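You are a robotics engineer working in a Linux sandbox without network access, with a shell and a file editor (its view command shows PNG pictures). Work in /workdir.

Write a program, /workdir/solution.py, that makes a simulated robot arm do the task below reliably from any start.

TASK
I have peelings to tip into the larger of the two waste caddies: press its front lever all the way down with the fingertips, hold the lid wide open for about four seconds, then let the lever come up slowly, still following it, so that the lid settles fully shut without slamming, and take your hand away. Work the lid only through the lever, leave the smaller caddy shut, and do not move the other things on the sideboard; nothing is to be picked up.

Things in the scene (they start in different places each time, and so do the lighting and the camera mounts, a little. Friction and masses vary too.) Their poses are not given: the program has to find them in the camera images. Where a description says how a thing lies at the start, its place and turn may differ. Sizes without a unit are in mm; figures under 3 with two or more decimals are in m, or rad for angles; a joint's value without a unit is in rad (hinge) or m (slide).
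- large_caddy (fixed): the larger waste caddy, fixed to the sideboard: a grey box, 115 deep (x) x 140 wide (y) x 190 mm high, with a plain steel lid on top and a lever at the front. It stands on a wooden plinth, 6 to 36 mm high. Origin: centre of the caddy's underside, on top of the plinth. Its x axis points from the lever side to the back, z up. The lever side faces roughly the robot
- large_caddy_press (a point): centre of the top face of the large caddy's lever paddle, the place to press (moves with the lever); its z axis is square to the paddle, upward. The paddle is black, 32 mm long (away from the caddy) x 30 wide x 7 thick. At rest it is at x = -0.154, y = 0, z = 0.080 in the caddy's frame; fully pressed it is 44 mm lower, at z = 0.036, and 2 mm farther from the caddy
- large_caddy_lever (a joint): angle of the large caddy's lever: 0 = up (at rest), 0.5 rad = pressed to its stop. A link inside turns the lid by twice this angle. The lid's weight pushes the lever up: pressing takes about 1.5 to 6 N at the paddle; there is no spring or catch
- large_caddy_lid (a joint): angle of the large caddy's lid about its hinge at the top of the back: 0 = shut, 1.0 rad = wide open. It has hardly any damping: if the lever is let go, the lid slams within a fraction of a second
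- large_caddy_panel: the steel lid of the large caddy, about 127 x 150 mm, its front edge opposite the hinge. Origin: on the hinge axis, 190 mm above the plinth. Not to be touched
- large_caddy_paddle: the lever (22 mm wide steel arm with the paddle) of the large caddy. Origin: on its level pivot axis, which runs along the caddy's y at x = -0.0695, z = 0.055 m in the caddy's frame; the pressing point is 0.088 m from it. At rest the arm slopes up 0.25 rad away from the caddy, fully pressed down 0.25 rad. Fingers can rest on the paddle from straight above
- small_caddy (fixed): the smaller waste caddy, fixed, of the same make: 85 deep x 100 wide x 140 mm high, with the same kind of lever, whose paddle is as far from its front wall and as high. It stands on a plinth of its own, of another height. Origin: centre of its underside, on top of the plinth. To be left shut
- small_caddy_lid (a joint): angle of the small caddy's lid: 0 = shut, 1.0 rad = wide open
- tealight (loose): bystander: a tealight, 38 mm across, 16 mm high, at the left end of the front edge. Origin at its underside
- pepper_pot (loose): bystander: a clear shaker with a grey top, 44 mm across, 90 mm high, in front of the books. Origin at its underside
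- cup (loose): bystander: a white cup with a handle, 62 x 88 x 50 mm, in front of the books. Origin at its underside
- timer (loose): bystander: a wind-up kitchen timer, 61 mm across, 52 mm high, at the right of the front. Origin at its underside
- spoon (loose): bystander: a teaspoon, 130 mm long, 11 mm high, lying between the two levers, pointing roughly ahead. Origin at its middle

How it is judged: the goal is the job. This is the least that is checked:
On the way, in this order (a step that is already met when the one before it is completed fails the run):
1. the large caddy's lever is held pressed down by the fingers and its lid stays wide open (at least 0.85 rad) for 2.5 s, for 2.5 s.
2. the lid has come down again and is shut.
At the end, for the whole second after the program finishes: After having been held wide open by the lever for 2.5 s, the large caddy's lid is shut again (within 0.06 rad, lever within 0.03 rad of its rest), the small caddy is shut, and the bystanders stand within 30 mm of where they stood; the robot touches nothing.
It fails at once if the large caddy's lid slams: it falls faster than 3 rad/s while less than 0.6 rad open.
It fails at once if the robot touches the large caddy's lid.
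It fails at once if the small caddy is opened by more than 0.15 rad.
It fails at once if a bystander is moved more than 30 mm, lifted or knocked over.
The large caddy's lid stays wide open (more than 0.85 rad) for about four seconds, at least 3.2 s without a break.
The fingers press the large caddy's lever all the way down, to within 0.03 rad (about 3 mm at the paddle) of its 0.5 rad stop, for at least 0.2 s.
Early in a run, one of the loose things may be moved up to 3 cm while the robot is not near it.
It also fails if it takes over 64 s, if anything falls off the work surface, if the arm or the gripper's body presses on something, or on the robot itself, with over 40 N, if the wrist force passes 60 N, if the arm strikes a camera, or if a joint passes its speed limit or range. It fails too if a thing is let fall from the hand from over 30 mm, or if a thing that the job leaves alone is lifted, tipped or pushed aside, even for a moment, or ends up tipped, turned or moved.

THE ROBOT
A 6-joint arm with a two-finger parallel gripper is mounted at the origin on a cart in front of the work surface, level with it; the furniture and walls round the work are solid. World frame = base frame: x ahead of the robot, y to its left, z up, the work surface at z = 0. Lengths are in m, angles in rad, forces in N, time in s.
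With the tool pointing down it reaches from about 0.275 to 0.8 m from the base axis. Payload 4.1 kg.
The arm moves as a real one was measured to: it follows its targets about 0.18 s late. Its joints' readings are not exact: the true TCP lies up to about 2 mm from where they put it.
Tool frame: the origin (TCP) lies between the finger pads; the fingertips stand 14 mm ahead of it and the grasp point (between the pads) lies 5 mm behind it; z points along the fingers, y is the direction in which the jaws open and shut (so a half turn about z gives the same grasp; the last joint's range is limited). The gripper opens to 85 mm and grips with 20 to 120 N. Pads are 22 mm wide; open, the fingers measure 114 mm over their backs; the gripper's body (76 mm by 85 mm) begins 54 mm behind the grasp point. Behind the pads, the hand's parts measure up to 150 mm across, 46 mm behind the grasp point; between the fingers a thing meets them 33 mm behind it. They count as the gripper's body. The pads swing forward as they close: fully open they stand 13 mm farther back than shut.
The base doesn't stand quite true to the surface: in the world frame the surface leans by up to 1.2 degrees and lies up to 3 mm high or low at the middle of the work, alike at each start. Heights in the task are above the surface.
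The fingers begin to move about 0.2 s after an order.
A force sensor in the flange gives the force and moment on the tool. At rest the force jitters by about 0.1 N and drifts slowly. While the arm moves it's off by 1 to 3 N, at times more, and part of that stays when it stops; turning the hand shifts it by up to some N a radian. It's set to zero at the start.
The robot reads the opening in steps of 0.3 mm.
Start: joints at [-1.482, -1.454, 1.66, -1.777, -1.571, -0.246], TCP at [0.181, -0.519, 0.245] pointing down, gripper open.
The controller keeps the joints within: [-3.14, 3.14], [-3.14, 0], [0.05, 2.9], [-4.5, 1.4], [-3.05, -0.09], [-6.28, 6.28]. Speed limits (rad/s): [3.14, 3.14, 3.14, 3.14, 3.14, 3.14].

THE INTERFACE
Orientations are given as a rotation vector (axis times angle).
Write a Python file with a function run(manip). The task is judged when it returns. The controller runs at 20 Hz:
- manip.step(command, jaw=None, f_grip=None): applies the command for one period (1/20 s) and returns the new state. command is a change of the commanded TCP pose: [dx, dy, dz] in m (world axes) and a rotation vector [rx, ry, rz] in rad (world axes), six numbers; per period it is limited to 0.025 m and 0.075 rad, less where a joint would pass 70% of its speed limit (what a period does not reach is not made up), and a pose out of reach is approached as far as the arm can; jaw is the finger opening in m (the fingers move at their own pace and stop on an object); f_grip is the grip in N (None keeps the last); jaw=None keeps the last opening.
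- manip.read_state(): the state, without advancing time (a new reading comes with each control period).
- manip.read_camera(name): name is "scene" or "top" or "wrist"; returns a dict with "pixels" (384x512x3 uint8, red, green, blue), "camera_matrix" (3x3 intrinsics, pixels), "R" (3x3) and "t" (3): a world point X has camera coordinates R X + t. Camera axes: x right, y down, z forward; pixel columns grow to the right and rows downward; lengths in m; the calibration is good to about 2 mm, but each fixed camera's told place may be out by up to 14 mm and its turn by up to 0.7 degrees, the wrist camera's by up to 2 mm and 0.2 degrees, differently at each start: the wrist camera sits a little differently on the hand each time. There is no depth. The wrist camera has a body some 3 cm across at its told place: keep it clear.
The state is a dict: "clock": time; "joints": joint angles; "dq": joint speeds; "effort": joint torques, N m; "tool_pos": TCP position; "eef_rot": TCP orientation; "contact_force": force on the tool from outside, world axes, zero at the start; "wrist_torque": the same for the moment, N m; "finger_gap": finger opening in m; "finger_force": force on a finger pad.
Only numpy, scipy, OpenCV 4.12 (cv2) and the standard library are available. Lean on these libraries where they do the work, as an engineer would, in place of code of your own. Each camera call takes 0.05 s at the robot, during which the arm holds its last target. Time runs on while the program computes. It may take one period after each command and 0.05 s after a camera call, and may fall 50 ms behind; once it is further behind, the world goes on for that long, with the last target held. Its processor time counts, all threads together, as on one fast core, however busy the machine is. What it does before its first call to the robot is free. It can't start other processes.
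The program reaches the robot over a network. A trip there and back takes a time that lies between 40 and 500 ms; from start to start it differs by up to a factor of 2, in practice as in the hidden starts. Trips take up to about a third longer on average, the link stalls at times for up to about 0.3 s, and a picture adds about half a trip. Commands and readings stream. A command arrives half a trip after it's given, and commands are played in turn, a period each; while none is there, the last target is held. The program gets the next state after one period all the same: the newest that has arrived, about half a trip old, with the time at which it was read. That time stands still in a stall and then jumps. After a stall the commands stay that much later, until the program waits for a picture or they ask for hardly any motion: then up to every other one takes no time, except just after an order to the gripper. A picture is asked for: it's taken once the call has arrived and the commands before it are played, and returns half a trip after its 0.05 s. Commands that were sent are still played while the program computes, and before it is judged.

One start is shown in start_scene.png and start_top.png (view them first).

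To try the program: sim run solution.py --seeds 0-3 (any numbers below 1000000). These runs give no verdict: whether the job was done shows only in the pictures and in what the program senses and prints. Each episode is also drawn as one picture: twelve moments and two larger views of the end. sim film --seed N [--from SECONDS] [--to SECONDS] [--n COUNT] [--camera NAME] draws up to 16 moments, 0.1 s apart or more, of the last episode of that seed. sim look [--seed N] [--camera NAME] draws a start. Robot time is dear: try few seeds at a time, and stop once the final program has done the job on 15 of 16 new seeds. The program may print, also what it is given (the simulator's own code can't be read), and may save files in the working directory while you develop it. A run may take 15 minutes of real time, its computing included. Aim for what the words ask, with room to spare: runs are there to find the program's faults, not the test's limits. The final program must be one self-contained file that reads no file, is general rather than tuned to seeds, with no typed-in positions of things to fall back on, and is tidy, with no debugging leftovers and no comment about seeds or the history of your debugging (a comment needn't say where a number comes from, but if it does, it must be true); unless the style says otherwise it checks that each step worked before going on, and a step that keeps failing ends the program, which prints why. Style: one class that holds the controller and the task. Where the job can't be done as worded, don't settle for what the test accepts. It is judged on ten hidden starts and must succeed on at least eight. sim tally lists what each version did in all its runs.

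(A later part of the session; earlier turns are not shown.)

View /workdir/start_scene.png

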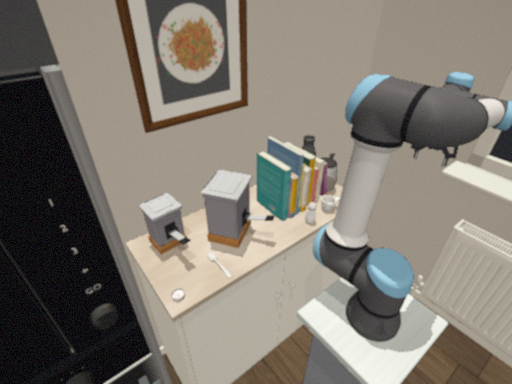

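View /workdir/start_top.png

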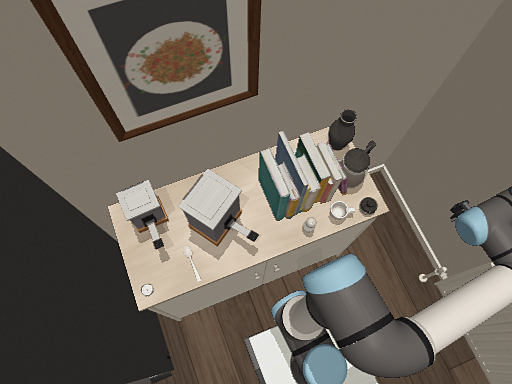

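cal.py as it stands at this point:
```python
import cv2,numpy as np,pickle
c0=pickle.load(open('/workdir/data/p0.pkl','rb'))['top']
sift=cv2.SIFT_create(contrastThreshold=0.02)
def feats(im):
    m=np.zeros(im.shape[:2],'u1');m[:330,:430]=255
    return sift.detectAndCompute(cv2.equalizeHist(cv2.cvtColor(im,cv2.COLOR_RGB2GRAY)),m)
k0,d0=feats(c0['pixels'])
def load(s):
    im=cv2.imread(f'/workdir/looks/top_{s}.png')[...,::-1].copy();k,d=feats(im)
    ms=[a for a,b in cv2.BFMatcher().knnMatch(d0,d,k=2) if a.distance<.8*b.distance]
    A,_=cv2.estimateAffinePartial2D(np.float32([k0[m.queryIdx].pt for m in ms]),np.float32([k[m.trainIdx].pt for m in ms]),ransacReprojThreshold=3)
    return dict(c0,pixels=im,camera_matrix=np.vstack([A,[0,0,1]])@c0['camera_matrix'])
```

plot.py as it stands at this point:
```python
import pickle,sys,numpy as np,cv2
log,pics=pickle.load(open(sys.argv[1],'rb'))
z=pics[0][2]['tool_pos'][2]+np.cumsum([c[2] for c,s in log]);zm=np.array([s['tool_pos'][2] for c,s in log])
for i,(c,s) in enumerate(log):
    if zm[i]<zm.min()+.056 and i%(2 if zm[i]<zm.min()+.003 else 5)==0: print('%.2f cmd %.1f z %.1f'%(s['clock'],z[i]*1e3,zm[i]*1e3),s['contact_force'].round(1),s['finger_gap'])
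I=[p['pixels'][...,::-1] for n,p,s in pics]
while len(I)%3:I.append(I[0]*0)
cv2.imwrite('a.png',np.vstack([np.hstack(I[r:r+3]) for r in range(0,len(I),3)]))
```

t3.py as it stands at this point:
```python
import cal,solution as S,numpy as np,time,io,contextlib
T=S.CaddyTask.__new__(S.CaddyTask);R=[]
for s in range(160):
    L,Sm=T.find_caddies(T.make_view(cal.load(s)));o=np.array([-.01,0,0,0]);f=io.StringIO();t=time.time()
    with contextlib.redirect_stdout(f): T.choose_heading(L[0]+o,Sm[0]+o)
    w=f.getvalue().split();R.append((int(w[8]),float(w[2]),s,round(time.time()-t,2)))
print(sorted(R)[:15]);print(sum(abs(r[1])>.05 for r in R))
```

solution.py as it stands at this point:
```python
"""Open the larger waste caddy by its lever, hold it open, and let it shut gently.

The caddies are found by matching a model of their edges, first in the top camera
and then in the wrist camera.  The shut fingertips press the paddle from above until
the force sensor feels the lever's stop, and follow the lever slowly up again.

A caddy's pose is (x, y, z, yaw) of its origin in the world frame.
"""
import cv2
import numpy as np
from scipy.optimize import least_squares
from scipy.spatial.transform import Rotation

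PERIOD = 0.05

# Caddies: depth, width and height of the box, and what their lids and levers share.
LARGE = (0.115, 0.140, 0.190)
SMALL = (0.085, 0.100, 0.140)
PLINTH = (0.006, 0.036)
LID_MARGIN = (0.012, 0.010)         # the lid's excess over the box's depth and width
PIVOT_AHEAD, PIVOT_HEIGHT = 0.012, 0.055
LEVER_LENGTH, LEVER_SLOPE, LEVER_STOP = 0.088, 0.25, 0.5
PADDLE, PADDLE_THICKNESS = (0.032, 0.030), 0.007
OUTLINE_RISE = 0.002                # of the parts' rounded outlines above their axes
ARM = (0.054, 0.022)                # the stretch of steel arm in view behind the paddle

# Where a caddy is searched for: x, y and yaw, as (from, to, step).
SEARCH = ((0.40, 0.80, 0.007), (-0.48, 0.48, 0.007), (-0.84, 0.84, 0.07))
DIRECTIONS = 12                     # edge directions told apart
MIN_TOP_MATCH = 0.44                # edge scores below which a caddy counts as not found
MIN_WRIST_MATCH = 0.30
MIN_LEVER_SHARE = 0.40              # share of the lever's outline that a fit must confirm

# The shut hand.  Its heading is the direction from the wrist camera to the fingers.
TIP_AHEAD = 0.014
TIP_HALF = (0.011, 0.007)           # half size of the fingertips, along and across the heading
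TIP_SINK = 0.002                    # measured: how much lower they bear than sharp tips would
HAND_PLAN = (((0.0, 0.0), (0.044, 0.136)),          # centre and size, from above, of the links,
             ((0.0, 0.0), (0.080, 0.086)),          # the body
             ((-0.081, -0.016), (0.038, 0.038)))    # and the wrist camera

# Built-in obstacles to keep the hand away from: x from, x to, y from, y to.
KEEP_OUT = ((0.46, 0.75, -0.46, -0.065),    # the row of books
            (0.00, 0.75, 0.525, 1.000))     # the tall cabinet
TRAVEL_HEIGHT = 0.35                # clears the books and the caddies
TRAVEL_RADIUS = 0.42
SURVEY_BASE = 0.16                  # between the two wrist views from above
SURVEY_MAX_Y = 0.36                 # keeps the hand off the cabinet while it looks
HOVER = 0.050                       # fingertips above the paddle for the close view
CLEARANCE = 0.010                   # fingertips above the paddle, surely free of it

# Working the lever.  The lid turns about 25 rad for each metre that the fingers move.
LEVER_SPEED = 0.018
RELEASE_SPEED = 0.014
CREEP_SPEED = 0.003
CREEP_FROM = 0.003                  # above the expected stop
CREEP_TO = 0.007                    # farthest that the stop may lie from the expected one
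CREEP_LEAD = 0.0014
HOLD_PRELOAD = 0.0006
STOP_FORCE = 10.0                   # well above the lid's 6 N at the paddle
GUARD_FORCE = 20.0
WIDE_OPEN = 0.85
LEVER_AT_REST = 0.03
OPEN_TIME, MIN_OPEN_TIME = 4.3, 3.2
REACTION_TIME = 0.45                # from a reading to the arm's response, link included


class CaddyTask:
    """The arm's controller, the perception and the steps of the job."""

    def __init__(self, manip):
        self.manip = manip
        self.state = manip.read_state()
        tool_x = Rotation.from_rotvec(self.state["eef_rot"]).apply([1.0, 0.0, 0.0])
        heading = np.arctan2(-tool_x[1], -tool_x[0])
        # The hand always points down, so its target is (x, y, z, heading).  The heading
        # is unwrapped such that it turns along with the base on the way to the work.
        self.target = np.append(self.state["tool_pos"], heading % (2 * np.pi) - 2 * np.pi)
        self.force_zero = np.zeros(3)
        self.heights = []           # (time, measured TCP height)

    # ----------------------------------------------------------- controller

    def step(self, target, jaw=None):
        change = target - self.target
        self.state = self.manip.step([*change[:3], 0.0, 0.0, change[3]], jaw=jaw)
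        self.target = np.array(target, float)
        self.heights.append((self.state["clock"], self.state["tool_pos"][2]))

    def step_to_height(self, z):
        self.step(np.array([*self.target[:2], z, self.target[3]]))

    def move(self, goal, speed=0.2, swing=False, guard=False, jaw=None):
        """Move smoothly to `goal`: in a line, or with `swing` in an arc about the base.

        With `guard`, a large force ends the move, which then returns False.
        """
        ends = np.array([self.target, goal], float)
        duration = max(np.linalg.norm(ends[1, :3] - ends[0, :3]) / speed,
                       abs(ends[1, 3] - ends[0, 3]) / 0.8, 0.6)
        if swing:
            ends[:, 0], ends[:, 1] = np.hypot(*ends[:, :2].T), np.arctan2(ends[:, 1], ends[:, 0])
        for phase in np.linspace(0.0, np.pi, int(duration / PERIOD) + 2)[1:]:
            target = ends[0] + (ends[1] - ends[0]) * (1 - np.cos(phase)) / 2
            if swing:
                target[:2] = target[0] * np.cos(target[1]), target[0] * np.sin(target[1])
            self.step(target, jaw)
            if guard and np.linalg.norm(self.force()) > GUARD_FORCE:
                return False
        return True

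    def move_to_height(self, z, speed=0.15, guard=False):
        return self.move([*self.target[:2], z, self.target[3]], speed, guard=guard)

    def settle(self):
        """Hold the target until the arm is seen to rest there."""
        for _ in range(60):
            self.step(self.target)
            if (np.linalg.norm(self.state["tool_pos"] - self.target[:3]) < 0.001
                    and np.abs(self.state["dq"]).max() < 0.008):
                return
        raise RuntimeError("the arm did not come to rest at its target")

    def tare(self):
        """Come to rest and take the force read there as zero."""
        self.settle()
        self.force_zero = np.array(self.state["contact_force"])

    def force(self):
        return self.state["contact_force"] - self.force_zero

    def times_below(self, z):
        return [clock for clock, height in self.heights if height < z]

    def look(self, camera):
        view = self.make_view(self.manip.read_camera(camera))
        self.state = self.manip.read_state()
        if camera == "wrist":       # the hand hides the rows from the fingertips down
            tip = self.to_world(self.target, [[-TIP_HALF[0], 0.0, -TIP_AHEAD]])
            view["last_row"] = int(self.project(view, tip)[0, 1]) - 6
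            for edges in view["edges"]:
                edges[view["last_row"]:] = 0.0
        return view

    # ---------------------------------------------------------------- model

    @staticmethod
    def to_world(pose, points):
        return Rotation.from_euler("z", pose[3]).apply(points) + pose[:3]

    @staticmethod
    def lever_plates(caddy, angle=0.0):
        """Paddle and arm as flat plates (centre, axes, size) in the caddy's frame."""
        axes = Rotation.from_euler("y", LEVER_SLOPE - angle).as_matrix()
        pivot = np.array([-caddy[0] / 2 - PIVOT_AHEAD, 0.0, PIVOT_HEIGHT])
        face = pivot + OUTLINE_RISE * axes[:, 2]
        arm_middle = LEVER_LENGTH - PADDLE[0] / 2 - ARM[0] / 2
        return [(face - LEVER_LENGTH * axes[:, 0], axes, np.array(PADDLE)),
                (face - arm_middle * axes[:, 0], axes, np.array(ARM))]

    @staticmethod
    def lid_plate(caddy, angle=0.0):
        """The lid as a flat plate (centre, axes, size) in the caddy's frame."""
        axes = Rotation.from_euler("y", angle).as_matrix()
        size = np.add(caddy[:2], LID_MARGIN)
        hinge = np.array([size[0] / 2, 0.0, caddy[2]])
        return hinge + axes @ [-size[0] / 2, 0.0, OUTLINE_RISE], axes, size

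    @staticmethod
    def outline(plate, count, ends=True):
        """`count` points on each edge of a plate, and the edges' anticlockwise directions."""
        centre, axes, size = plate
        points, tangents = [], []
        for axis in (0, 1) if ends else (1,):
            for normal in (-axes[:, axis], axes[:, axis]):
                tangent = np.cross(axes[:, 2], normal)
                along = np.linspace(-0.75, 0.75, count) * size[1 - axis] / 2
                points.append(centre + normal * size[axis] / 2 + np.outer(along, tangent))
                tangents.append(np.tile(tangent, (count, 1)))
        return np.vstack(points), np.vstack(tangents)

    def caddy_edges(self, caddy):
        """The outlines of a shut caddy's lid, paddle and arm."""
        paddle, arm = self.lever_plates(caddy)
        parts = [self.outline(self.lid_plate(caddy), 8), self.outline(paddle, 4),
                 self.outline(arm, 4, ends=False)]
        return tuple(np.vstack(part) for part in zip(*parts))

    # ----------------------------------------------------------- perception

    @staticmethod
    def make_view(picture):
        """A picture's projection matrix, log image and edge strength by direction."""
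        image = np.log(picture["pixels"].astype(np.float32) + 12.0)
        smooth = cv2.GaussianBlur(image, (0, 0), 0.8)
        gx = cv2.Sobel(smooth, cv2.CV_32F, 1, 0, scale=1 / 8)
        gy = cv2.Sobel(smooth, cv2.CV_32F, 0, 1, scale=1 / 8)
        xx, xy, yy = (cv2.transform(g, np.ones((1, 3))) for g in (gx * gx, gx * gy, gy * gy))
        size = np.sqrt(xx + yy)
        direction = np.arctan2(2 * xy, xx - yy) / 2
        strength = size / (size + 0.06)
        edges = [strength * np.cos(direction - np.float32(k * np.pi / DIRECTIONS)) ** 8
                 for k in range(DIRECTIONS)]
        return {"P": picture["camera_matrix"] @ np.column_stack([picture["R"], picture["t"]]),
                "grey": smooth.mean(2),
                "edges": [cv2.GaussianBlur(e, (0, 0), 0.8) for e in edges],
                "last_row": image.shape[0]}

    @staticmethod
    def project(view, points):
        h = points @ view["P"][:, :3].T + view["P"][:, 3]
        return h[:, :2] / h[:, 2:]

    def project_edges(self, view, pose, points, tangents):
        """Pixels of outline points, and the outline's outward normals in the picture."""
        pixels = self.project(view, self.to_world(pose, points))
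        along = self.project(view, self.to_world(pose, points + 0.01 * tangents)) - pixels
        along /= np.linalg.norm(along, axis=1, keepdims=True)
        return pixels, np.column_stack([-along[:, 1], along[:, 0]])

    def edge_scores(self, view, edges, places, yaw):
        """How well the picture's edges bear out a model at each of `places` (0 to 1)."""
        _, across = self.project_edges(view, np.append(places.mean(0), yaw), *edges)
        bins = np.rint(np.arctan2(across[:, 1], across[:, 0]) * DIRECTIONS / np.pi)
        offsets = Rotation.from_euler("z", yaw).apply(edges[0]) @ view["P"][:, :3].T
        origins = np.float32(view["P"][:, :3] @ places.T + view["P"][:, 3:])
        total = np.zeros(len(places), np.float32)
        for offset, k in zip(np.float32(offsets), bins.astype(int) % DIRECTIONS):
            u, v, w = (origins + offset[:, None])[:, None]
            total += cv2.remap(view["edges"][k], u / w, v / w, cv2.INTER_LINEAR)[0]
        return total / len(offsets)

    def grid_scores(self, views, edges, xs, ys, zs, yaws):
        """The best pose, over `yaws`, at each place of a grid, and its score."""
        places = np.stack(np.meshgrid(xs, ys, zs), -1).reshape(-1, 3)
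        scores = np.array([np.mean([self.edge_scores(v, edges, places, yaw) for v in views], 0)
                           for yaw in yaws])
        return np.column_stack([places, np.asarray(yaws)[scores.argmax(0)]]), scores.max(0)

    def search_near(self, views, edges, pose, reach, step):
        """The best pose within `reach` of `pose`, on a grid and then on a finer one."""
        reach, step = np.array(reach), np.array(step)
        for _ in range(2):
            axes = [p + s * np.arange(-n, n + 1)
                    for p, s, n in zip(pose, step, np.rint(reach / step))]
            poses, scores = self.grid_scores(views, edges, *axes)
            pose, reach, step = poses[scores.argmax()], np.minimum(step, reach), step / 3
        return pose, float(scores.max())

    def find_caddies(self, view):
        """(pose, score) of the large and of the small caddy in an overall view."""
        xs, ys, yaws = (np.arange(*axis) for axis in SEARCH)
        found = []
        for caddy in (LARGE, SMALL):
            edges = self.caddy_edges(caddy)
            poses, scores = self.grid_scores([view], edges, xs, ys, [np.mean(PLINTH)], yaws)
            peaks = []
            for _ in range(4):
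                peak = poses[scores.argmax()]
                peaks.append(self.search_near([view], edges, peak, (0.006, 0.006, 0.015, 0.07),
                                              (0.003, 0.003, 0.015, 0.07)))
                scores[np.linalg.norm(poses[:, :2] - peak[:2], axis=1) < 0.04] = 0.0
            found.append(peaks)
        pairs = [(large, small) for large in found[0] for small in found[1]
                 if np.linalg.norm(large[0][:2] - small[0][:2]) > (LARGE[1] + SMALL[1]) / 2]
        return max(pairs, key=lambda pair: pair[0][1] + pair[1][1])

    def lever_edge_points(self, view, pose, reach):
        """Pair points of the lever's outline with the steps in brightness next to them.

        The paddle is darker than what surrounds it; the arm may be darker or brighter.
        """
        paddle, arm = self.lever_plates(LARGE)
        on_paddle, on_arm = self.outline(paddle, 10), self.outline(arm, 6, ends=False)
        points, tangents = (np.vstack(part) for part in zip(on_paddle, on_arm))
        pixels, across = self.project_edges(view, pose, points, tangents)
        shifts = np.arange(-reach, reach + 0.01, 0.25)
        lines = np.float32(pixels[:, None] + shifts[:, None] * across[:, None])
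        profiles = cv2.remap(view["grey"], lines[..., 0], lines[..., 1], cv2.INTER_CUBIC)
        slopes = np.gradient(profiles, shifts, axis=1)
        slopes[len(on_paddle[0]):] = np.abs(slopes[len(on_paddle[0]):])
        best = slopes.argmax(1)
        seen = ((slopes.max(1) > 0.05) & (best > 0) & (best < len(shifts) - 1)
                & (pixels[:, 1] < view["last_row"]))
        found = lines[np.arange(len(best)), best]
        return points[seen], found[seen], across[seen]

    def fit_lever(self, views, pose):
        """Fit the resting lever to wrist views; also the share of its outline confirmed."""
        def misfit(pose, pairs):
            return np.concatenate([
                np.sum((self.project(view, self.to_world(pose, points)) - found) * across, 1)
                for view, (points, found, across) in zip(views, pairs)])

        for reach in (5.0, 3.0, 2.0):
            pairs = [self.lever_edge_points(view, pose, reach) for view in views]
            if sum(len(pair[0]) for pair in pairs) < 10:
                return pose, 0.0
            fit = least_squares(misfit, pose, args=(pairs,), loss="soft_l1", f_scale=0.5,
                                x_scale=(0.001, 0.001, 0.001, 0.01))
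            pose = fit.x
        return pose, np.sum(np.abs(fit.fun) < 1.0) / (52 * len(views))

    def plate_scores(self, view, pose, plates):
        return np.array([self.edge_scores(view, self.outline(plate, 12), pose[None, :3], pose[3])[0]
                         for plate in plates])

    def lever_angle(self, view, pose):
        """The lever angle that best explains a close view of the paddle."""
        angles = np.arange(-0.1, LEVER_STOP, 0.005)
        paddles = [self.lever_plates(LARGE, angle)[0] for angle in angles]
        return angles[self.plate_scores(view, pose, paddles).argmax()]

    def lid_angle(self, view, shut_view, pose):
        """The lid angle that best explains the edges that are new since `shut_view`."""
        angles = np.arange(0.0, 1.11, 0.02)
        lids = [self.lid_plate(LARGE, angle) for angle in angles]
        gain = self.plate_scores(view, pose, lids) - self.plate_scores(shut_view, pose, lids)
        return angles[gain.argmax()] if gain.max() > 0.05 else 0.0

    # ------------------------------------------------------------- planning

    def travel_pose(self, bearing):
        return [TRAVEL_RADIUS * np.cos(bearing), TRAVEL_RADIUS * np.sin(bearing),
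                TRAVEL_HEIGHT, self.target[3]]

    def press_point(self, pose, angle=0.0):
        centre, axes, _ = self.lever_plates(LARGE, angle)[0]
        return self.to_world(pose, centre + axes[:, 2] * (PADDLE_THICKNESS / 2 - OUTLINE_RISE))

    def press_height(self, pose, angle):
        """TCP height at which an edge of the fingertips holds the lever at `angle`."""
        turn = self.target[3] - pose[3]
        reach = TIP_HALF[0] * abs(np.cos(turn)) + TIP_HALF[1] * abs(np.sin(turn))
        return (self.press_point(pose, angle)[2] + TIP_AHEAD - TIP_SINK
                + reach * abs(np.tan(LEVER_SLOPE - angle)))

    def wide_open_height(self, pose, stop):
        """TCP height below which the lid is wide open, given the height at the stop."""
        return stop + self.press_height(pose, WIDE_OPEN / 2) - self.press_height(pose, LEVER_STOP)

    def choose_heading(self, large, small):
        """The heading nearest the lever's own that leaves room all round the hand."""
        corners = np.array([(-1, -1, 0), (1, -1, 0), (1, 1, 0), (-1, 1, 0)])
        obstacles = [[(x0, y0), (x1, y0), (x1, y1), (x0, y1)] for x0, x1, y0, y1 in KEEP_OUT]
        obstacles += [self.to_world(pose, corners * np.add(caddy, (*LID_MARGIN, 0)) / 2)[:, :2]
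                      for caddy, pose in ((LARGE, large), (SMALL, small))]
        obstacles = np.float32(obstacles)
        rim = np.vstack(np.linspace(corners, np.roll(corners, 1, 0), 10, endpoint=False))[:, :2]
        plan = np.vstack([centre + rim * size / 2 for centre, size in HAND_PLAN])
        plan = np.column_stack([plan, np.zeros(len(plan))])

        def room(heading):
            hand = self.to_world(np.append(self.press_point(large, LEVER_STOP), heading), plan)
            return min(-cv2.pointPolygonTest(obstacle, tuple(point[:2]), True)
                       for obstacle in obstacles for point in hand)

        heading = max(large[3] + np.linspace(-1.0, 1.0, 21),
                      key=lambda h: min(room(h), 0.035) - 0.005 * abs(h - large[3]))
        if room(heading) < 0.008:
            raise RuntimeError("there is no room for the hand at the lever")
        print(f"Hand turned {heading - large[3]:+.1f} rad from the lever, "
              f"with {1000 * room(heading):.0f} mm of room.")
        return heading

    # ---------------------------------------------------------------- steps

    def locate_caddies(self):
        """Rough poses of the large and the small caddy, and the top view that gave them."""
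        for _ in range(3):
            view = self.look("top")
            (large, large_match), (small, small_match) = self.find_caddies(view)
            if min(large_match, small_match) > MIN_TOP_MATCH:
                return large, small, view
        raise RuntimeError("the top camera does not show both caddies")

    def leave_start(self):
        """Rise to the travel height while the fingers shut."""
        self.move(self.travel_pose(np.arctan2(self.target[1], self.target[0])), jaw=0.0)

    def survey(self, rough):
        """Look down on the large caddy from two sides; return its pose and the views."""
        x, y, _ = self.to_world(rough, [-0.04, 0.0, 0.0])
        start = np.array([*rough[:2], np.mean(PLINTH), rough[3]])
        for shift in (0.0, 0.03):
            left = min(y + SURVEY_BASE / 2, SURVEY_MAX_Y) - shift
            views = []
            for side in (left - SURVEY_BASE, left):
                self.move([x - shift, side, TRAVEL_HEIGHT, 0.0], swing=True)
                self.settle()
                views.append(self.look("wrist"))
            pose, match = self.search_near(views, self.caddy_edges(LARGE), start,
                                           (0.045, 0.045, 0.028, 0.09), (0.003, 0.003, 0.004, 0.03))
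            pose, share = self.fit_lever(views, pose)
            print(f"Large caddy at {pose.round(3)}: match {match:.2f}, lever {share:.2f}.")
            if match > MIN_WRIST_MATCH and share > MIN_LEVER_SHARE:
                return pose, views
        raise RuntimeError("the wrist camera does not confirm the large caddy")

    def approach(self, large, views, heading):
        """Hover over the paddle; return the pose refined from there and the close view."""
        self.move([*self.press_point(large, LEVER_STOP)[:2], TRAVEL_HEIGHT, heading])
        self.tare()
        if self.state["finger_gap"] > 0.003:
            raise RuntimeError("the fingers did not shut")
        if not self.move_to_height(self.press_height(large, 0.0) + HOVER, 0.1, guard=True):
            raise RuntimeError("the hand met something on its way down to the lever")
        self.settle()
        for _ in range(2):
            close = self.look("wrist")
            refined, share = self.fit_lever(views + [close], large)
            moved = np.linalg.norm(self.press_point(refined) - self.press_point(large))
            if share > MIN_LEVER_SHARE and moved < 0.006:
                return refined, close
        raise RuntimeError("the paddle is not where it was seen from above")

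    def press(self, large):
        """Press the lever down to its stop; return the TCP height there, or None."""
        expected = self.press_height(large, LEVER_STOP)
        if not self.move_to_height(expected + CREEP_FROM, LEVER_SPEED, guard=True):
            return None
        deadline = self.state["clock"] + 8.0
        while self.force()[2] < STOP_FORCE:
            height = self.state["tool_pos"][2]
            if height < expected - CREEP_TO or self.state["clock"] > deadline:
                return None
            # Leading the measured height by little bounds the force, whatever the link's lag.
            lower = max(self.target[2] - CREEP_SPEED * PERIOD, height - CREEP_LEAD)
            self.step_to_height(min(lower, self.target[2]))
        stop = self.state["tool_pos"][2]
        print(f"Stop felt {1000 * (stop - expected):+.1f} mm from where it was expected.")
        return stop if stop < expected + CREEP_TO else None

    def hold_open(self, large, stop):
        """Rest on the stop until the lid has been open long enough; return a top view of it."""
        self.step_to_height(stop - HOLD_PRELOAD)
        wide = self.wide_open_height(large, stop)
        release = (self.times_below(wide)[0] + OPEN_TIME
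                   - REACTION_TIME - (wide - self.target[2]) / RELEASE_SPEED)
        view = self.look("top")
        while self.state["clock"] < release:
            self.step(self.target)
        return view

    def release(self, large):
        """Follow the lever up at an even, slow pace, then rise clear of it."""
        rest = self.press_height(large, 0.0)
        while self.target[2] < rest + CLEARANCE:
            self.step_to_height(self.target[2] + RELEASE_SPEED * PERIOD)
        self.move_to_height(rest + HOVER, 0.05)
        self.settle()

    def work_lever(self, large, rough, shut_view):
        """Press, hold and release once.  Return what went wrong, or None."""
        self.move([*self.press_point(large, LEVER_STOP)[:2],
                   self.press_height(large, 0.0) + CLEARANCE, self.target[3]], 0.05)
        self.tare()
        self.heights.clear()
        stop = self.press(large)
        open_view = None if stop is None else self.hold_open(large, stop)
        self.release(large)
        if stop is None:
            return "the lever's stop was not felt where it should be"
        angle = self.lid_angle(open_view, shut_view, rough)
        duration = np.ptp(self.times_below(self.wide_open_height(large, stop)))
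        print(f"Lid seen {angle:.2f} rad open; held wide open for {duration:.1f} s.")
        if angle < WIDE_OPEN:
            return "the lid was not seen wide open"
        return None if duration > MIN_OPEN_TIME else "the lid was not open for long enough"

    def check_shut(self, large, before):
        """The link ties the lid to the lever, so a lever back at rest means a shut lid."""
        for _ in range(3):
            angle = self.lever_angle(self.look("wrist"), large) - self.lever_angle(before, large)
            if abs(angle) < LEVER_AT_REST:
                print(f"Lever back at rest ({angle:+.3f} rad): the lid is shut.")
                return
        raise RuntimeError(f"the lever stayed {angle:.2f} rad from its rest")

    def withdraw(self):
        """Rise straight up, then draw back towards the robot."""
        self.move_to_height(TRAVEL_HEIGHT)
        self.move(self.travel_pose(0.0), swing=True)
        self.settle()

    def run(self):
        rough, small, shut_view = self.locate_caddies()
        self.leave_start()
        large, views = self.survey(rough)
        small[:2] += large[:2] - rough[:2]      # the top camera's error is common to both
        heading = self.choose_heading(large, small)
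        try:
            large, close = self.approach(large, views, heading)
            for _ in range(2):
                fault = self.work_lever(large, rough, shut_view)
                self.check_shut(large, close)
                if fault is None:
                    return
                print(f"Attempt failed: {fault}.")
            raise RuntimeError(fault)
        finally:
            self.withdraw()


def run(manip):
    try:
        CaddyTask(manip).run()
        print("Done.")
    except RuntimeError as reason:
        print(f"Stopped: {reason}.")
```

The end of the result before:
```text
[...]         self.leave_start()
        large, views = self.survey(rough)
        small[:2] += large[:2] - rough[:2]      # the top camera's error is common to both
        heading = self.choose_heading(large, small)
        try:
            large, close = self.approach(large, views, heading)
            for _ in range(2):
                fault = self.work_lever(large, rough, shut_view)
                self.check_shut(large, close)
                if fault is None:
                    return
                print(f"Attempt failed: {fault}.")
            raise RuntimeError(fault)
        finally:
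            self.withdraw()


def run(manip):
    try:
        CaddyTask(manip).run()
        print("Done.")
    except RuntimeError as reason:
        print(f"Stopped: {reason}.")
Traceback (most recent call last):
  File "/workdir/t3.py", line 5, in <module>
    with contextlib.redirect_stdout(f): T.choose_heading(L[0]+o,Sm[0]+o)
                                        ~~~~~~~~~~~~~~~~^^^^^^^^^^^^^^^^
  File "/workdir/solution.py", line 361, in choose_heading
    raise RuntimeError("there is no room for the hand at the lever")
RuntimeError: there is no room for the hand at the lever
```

```bash
cd /workdir; sed 's/if room(heading) < 0.008/if False/' solution.py > s2.py; sed -i 's/import cal,solution as S/import cal,s2 as S/; s/s,round(time.time()-t,2))/s,L[0].round(3).tolist(),Sm[0].round(3).tolist())/; s/print(sorted(R)\[:15\])/print(*sorted(R)[:15],sep="\\n")/' t3.py; python3 t3.py
```

```text
(0, -1.0, 44, [0.599, 0.194, 0.001, 0.467], [0.518, 0.02, -0.004, -0.14])
(5, 0.3, 73, [0.602, 0.086, -0.004, 0.583], [0.548, 0.281, 0.001, -0.373])
(14, -1.0, 35, [0.592, 0.023, 0.016, 0.257], [0.552, 0.186, -0.004, 0.163])
(21, -0.9, 134, [0.616, 0.061, 0.001, 0.303], [0.679, 0.307, 0.011, 0.07])
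(23, -1.0, 78, [0.577, 0.074, 0.016, 0.467], [0.515, 0.33, -0.004, -0.14])
(24, -0.9, 88, [0.637, 0.032, 0.011, 0.093], [0.563, 0.304, -0.004, -0.397])
(30, -0.2, 14, [0.64, 0.062, 0.001, 0.187], [0.661, 0.295, 0.001, 0.117])
(31, -0.7, 31, [0.637, 0.025, 0.011, -0.023], [0.536, 0.226, -0.004, 0.117])
(33, -0.1, 67, [0.653, 0.145, 0.001, -0.28], [0.557, 0.335, -0.004, -0.373])
(34, -0.1, 41, [0.623, 0.281, -0.004, 0.42], [0.556, 0.063, -0.009, -0.023])
(34, 0.6, 40, [0.667, 0.094, -0.004, -0.0], [0.556, 0.247, -0.004, 0.14])
(35, -0.2, 2, [0.575, 0.346, 0.001, -0.513], [0.535, 0.112, -0.009, 0.163])
(35, -0.1, 132, [0.645, 0.072, 0.026, 0.21], [0.588, 0.231, 0.011, 0.07])
(35, 0.0, 85, [0.65, 0.107, 0.001, -0.21], [0.539, 0.305, -0.004, 0.117])
(35, 0.0, 152, [0.598, 0.034, 0.001, -0.023], [0.577, 0.349, 0.021, -0.35])
13
```

```bash
cd /workdir; python3 -c "
import cv2,numpy as np
I=[cv2.resize(cv2.imread(f'looks/top_{i}.png')[120:320,110:340],None,fx=2.5,fy=2.5,interpolation=cv2.INTER_CUBIC) for i in (44,73,35)]
cv2.imwrite('a.png',np.hstack(I))"; sim film --seed 73 --from 12 --to 21 --n 8 --camera wrist
```

View /workdir/a.png

```text
picture: /workdir/pics/part_0_73.png
```

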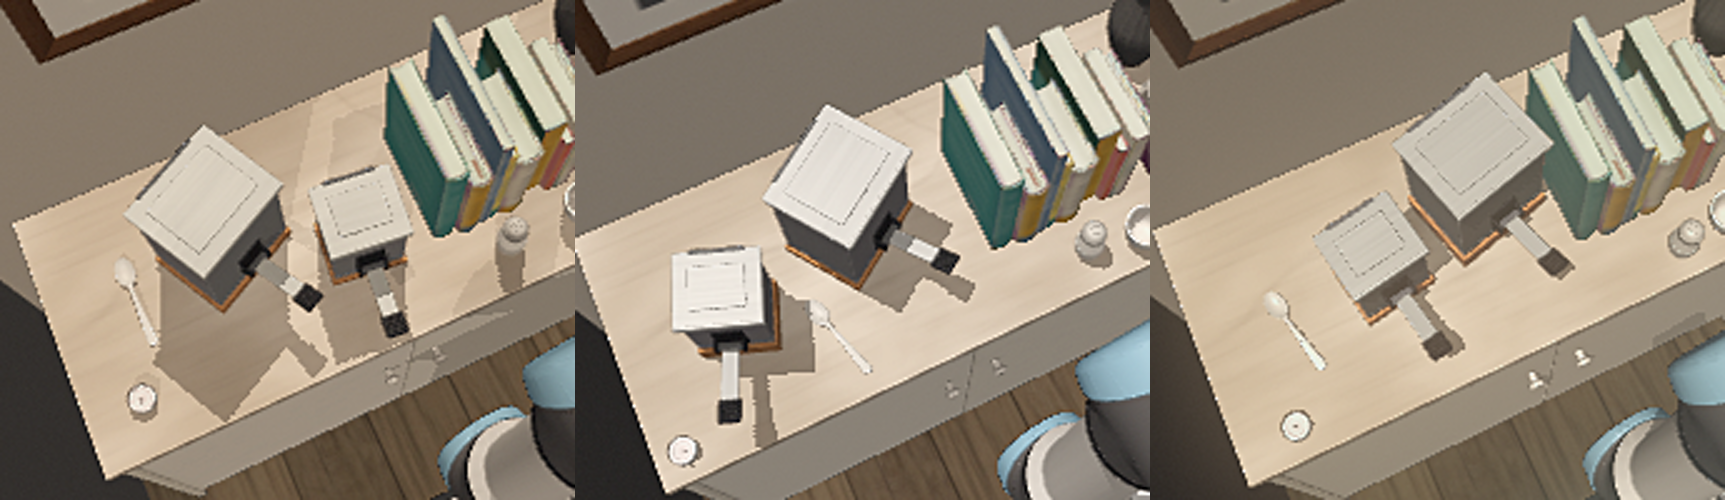

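```bash
cd /workdir; python3 - <<'E'
s=open('solution.py').read()
s=s.replace("np.linspace(-1.0, 1.0, 21)","np.linspace(-1.7, 1.7, 35)").replace("(0.080, 0.086)","(0.076, 0.085)")
s=s.replace("room(heading) < 0.008","room(heading) < MIN_ROOM").replace("min(room(h), 0.035)","min(room(h), AMPLE_ROOM)")
s=s.replace("TRAVEL_HEIGHT = 0.35 ","MIN_ROOM, AMPLE_ROOM = 0.004, 0.035 # between the hand and any obstacle\nTRAVEL_HEIGHT = 0.35 ").replace("0.035 # between","0.035  # between")
s=s.replace("# Built-in obstacles to keep the hand away from: x from, x to, y from, y to.","# Fixed furnishings to keep the hand away from: x from, x to, y from, y to.")
s=s.replace("self.outline(paddle, 10), self.outline(arm, 6, ends=False)","self.outline(paddle, PADDLE_POINTS)\n        on_arm = self.outline(arm, ARM_POINTS, ends=False)").replace("on_paddle, on_arm = self","on_paddle = self")
s=s.replace("        return pose, np.sum(np.abs(fit.fun) < 1.0) / (52 * len(views))","        total = (4 * PADDLE_POINTS + 2 * ARM_POINTS) * len(views)\n        return pose, np.sum(np.abs(fit.fun) < 1.0) / total")
s=s.replace("MIN_TOP_MATCH = ","PADDLE_POINTS, ARM_POINTS = 10, 6   # on each edge, for the fine fit\nMIN_TOP_MATCH = ",1)
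s=s.replace("MIN_TOP_MATCH = 0.44","MIN_TOP_MATCH = 0.42")
open('solution.py','w').write(s)
E
sed 's/if room(heading) < MIN_ROOM/if False/' solution.py > s2.py; python3 t3.py; cat solution.py wrap.txt > dev.py; sim run dev.py --seeds 44;  sim run dev.py --seeds 73
```

```text
(8, -1.6, 44, [0.599, 0.194, 0.001, 0.467], [0.518, 0.02, -0.004, -0.14])
(18, -1.2, 35, [0.592, 0.023, 0.016, 0.257], [0.552, 0.186, -0.004, 0.163])
(20, -1.7, 73, [0.602, 0.086, -0.004, 0.583], [0.548, 0.281, 0.001, -0.373])
(23, -1.0, 78, [0.577, 0.074, 0.016, 0.467], [0.515, 0.33, -0.004, -0.14])
(23, -0.9, 134, [0.616, 0.061, 0.001, 0.303], [0.679, 0.307, 0.011, 0.07])
(25, -0.9, 88, [0.637, 0.032, 0.011, 0.093], [0.563, 0.304, -0.004, -0.397])
(30, -0.2, 14, [0.64, 0.062, 0.001, 0.187], [0.661, 0.295, 0.001, 0.117])
(31, -0.7, 31, [0.637, 0.025, 0.011, -0.023], [0.536, 0.226, -0.004, 0.117])
(33, -0.1, 67, [0.653, 0.145, 0.001, -0.28], [0.557, 0.335, -0.004, -0.373])
(34, -0.1, 41, [0.623, 0.281, -0.004, 0.42], [0.556, 0.063, -0.009, -0.023])
(34, 0.6, 40, [0.667, 0.094, -0.004, -0.0], [0.556, 0.247, -0.004, 0.14])
(35, -0.2, 2, [0.575, 0.346, 0.001, -0.513], [0.535, 0.112, -0.009, 0.163])
(35, -0.1, 132, [0.645, 0.072, 0.026, 0.21], [0.588, 0.231, 0.011, 0.07])
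(35, 0.0, 85, [0.65, 0.107, 0.001, -0.21], [0.539, 0.305, -0.004, 0.117])
(35, 0.0, 152, [0.598, 0.034, 0.001, -0.023], [0.577, 0.349, 0.021, -0.35])
13
seed 44: ran (31.61 s, 1.43 s of it while the program computed)
  peaks (forces smoothed over 0.04 s; joint_speed as a share of its limit): {'wrist_N': 18.24, 'joint_speed': 0.3}
  printed:
    Large caddy at [0.582 0.195 0.017 0.465]: match 0.49, lever 0.86.
    Hand turned -1.5 rad from the lever, with 12 mm of room.
    Stop felt +0.6 mm from where it was expected.
    Lid seen 0.94 rad open; held wide open for 4.3 s.
    Lever back at rest (+0.000 rad): the lid is shut.
    Done.
    /workdir/data/r930.pkl
seed 44 drawn, picture: /workdir/pics/film_8_44.png
1 run
seed 73: ran (30.9 s, 1.03 s of it while the program computed)
  peaks (forces smoothed over 0.04 s; joint_speed as a share of its limit): {'wrist_N': 20.63, 'joint_speed': 0.28}
  printed:
    Large caddy at [0.584 0.094 0.012 0.604]: match 0.49, lever 0.81.
    Hand turned -1.6 rad from the lever, with 24 mm of room.
    Stop felt +1.3 mm from where it was expected.
    Lid seen 1.00 rad open; held wide open for 4.1 s.
    Lever back at rest (-0.020 rad): the lid is shut.
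    Done.
    /workdir/data/r527.pkl
seed 73 drawn, picture: /workdir/pics/film_9_73.png
1 run
```

```bash
cd /workdir; sim film --seed 44 --from 15 --to 26 --n 16 --camera scene; python3 plot.py data/r930.pkl; python3 - <<'E'
import pickle,numpy as np,cv2,solution as S
rows=[]
for f in '930 527'.split():
    log,p=pickle.load(open(f'data/r{f}.pkl','rb'))
    rows.append(np.hstack([p[i][1]['pixels'][...,::-1] for i in (3,4,5)]))
cv2.imwrite('a.png',np.vstack(rows))
E
```

View /workdir/a.png

```text
picture: /workdir/pics/part_1_44.png
15.41 cmd 120.6 z 123.2 [-2.8 -5.7 -0. ] 0.0
15.66 cmd 120.6 z 120.8 [-2.5 -6.1  0.8] 0.0
15.91 cmd 119.6 z 120.6 [-2.7 -6.6  0.7] 0.0
16.16 cmd 116.9 z 119.9 [-2.6 -6.2  1.2] 0.0
16.40 cmd 112.4 z 117.6 [-2.8 -6.4  0.7] 0.0
16.65 cmd 106.7 z 113.6 [-3.5 -6.9  0.4] 0.0
16.90 cmd 100.2 z 108.4 [-6.5 -7.7  6.5] 0.0
17.16 cmd 93.2 z 101.7 [-7.1 -8.   6.6] 0.0
17.40 cmd 86.5 z 95.1 [-7.1 -8.9  6.3] 0.0
17.65 cmd 80.4 z 88.3 [-7.1 -8.8  5.5] -0.0
17.90 cmd 75.4 z 82.0 [-5.1 -8.5  5. ] -0.0
18.15 cmd 71.9 z 76.9 [-1.9 -6.6  4.7] -0.0
18.41 cmd 70.2 z 73.1 [-0.8 -5.4  4.9] 0.0
18.66 cmd 69.9 z 70.9 [-1.2 -5.6  4.4] 0.0
18.80 cmd 69.5 z 70.5 [-1.  -5.5  4.1] 0.0
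18.89 cmd 69.2 z 70.4 [-0.7 -5.6  4.5] 0.0
19.00 cmd 68.9 z 70.1 [-0.8 -5.6  4.3] 0.0
19.11 cmd 68.6 z 69.8 [-1.  -5.7  4.4] 0.0
19.21 cmd 68.3 z 69.5 [-0.8 -5.5  4. ] 0.0
19.29 cmd 68.0 z 69.3 [-1.5 -5.6  4.2] 0.0
19.41 cmd 67.7 z 68.9 [-1.6 -5.1  4.1] 0.0
19.43 cmd 67.5 z 68.9 [-1.4 -5.5  3.8] 0.0
19.61 cmd 67.5 z 68.4 [-1.7 -5.4  3.7] 0.0
19.70 cmd 67.2 z 68.2 [-1.6 -5.4  3.4] 0.0
19.81 cmd 66.9 z 68.0 [-2.  -5.5  3.7] 0.0
19.91 cmd 66.6 z 67.9 [-1.6 -5.6  5.3] 0.0
20.01 cmd 66.4 z 67.8 [-3.  -5.9  8.1] 0.0
20.11 cmd 66.3 z 67.6 [-4.3 -6.  11.8] -0.0
20.63 cmd 67.0 z 67.7 [-4.5 -6.  10.8] -0.0
20.74 cmd 67.0 z 67.7 [-4.3 -6.2 10.9] -0.0
20.84 cmd 67.0 z 67.7 [-4.3 -6.2 10.9] -0.0
20.94 cmd 67.0 z 67.7 [-4.5 -6.2 10.5] -0.0
21.04 cmd 67.0 z 67.7 [-4.3 -6.1 10.5] -0.0
21.14 cmd 67.0 z 67.7 [-4.5 -6.2 11.1] -0.0
21.23 cmd 67.0 z 67.7 [-4.5 -6.5 10.6] -0.0
21.34 cmd 67.0 z 67.7 [-4.5 -6.4 10.6] -0.0
21.43 cmd 67.0 z 67.7 [-4.3 -6.2 10.5] -0.0
21.52 cmd 67.0 z 67.7 [-4.5 -6.2 10.7] -0.0
21.64 cmd 67.0 z 67.7 [-4.5 -6.  10.8] -0.0
21.74 cmd 67.0 z 67.7 [-4.2 -6.5 10.5] -0.0
21.83 cmd 67.0 z 67.7 [-4.1 -6.3 10.6] -0.0
21.94 cmd 68.4 z 67.7 [-4.8 -6.3 10.6] -0.0
22.04 cmd 69.8 z 67.7 [-4.4 -6.5 10.5] -0.0
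22.12 cmd 71.2 z 67.9 [-3.2 -6.3  5.4] -0.0
22.23 cmd 72.6 z 68.8 [-3.3 -6.3  3.1] 0.0
22.32 cmd 74.0 z 69.7 [-4.  -7.4  2.3] -0.0
22.32 cmd 75.4 z 69.7 [-4.  -7.4  2.3] -0.0
22.32 cmd 76.8 z 69.7 [-4.  -7.4  2.3] -0.0
22.58 cmd 77.5 z 72.8 [-6.4 -8.   2.4] -0.0
22.84 cmd 81.0 z 74.4 [-6.7 -8.2  1.9] -0.0
23.09 cmd 84.5 z 77.7 [-7.3 -8.6  3.1] -0.0
23.33 cmd 88.0 z 81.1 [-7.  -8.7  3.5] -0.0
23.58 cmd 91.5 z 84.6 [-7.5 -8.4  4.7] -0.0
23.84 cmd 95.0 z 88.2 [-7.8 -9.1  4.4] -0.0
24.03 cmd 98.5 z 91.0 [-6.1 -7.9  4.2] 0.0
24.34 cmd 102.0 z 95.5 [-4.3 -6.   3.8] 0.0
24.59 cmd 105.5 z 99.1 [-1.7 -4.6  3.7] -0.0
24.83 cmd 109.0 z 102.6 [ 0.7 -3.9  3.9] -0.0
25.09 cmd 112.5 z 106.2 [ 0.9 -4.1  3.1] -0.0
25.32 cmd 116.0 z 109.5 [ 1.3 -3.9  3.3] -0.0
25.59 cmd 119.5 z 113.1 [-3.3 -6.2 -0.2] -0.0
25.83 cmd 124.3 z 116.1 [-2.9 -7.  -0.9] 0.0
26.08 cmd 140.8 z 119.6 [-3.5 -6.7 -0.2] 0.0
```

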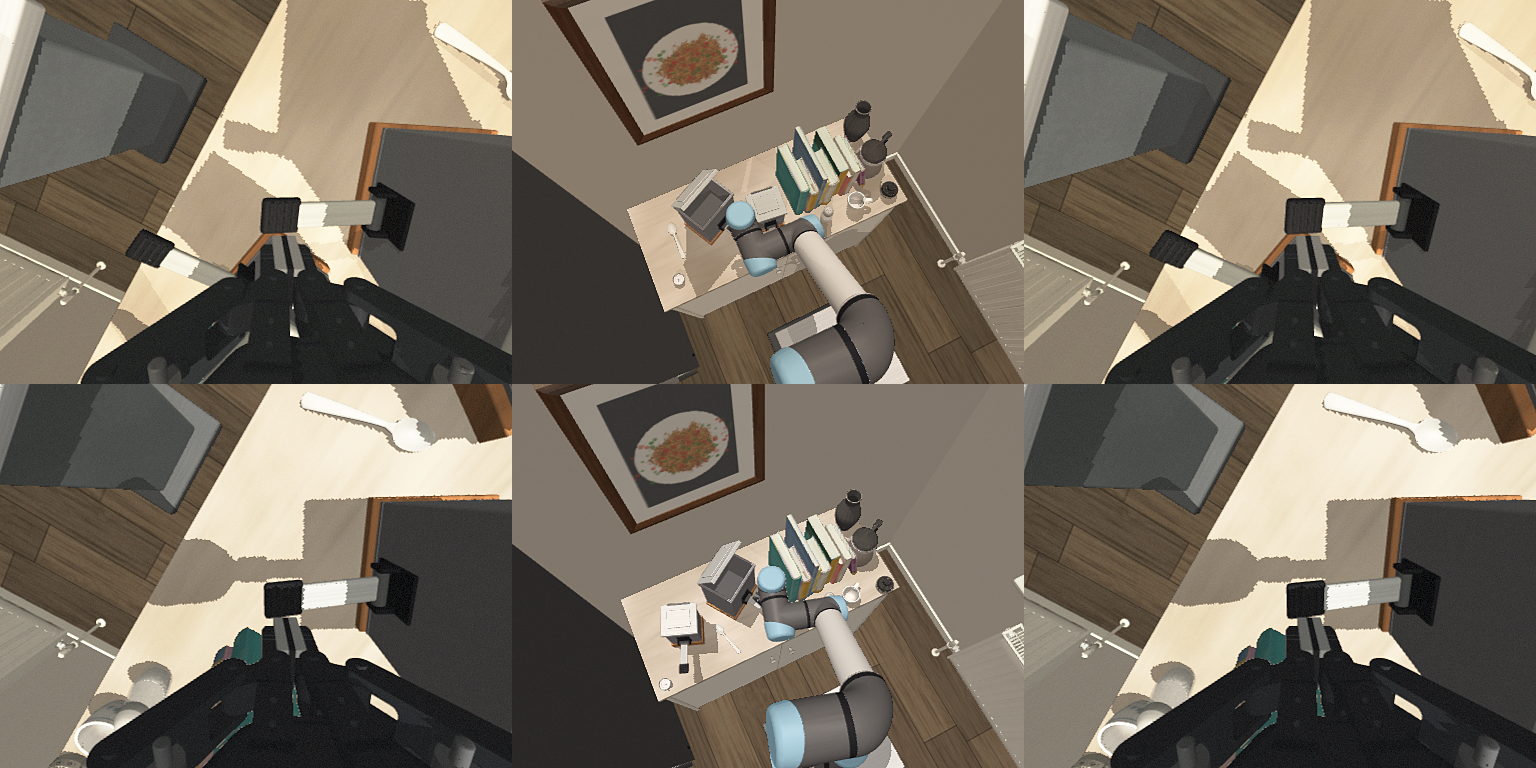

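```bash
cd /workdir; python3 - <<'E'
s=open('solution.py').read()
a=s.index("        corners = np.array([(-1, -1, 0)");b=s.index("        plan = np.vstack([centre")
s=s[:a]+'''        corners = np.array([(-1, -1), (1, -1), (1, 1), (-1, 1)])
        obstacles = [[(x0, y0), (x1, y0), (x1, y1), (x0, y1)] for x0, x1, y0, y1 in KEEP_OUT]
        for pose, plates in ((large, [self.lid_plate(LARGE)]),
                             (small, [self.lid_plate(SMALL), *self.lever_plates(SMALL)])):
            obstacles += [self.to_world(pose, centre + (corners * size / 2) @ axes[:, :2].T)[:, :2]
                          for centre, axes, size in plates]
        obstacles = np.float32(obstacles)
        rim = np.vstack(np.linspace(corners, np.roll(corners, 1, 0), 10, endpoint=False))
'''+s[b:]
s=s.replace('''    def lever_angle(self''','''    @staticmethod
    def peak_centre(angles, scores):
        return np.average(angles, weights=np.maximum(scores - 0.75 * scores.max(), 1e-9))

    def lever_angle(self''')
s=s.replace("angles[self.plate_scores(view, pose, paddles).argmax()]","self.peak_centre(angles, self.plate_scores(view, pose, paddles))")
s=s.replace("angles[gain.argmax()] if","self.peak_centre(angles, gain) if").replace("np.arange(-0.1, LEVER_STOP, 0.005)","np.arange(-0.15, LEVER_STOP, 0.01)").replace("1.11, 0.02","1.15, 0.02")
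open('solution.py','w').write(s)
E
cat > t4.py <<'E'
import pickle,numpy as np,solution as S
T=S.CaddyTask.__new__(S.CaddyTask)
for f in '661 046 527 197 930'.split():
    log,p=pickle.load(open(f'data/r{f}.pkl','rb'))
    V=[T.make_view(x[1]) for x in p]
    for i in (1,2,3,5):
        V[i]['last_row']=230
        for e in V[i]['edges']:e[230:]=0
    L,_=T.find_caddies(V[0]);q,m=T.search_near(V[1:3],T.caddy_edges(S.LARGE),np.array([*L[0][:2],.021,L[0][3]]),(0.045, 0.045, 0.028, 0.09), (0.003, 0.003, 0.004, 0.03))
    q,_=T.fit_lever(V[1:3],q);q2,sh=T.fit_lever(V[1:4],q)
    print(f,'share',round(sh,2),'moved',(T.press_point(q2)-T.press_point(q)).round(4),'lid',T.lid_angle(V[4],V[0],L[0]).round(3),'lever',T.lever_angle(V[3],q2).round(3),T.lever_angle(V[5],q2).round(3))
E
python3 t4.py; sed 's/if room(heading) < MIN_ROOM/if False/' solution.py > s2.py; python3 t3.py | head -8; awk 'length>100' solution.py
```

```text
661 share 0.51 moved [-0.0001 -0.0012  0.0018] lid 0.995 lever 0.003 0.0
046 share 0.77 moved [ 0.0001 -0.0001  0.0006] lid 0.989 lever 0.004 0.004
527 share 0.67 moved [0.0005 0.0007 0.0001] lid 0.984 lever -0.039 -0.042
197 share 0.7 moved [-0.      0.0001 -0.0009] lid 0.952 lever 0.006 0.006
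930 share 0.78 moved [-0.0002  0.0002 -0.0003] lid 0.978 lever 0.005 0.006
(8, -1.6, 44, [0.599, 0.194, 0.001, 0.467], [0.518, 0.02, -0.004, -0.14])
(18, -1.2, 35, [0.592, 0.023, 0.016, 0.257], [0.552, 0.186, -0.004, 0.163])
(20, -1.7, 73, [0.602, 0.086, -0.004, 0.583], [0.548, 0.281, 0.001, -0.373])
(21, -1.6, 70, [0.633, 0.281, 0.006, 0.35], [0.619, 0.07, 0.001, -0.607])
(23, -1.0, 78, [0.577, 0.074, 0.016, 0.467], [0.515, 0.33, -0.004, -0.14])
(23, -0.9, 134, [0.616, 0.061, 0.001, 0.303], [0.679, 0.307, 0.011, 0.07])
(25, -0.9, 88, [0.637, 0.032, 0.011, 0.093], [0.563, 0.304, -0.004, -0.397])
(30, -0.2, 14, [0.64, 0.062, 0.001, 0.187], [0.661, 0.295, 0.001, 0.117])
```

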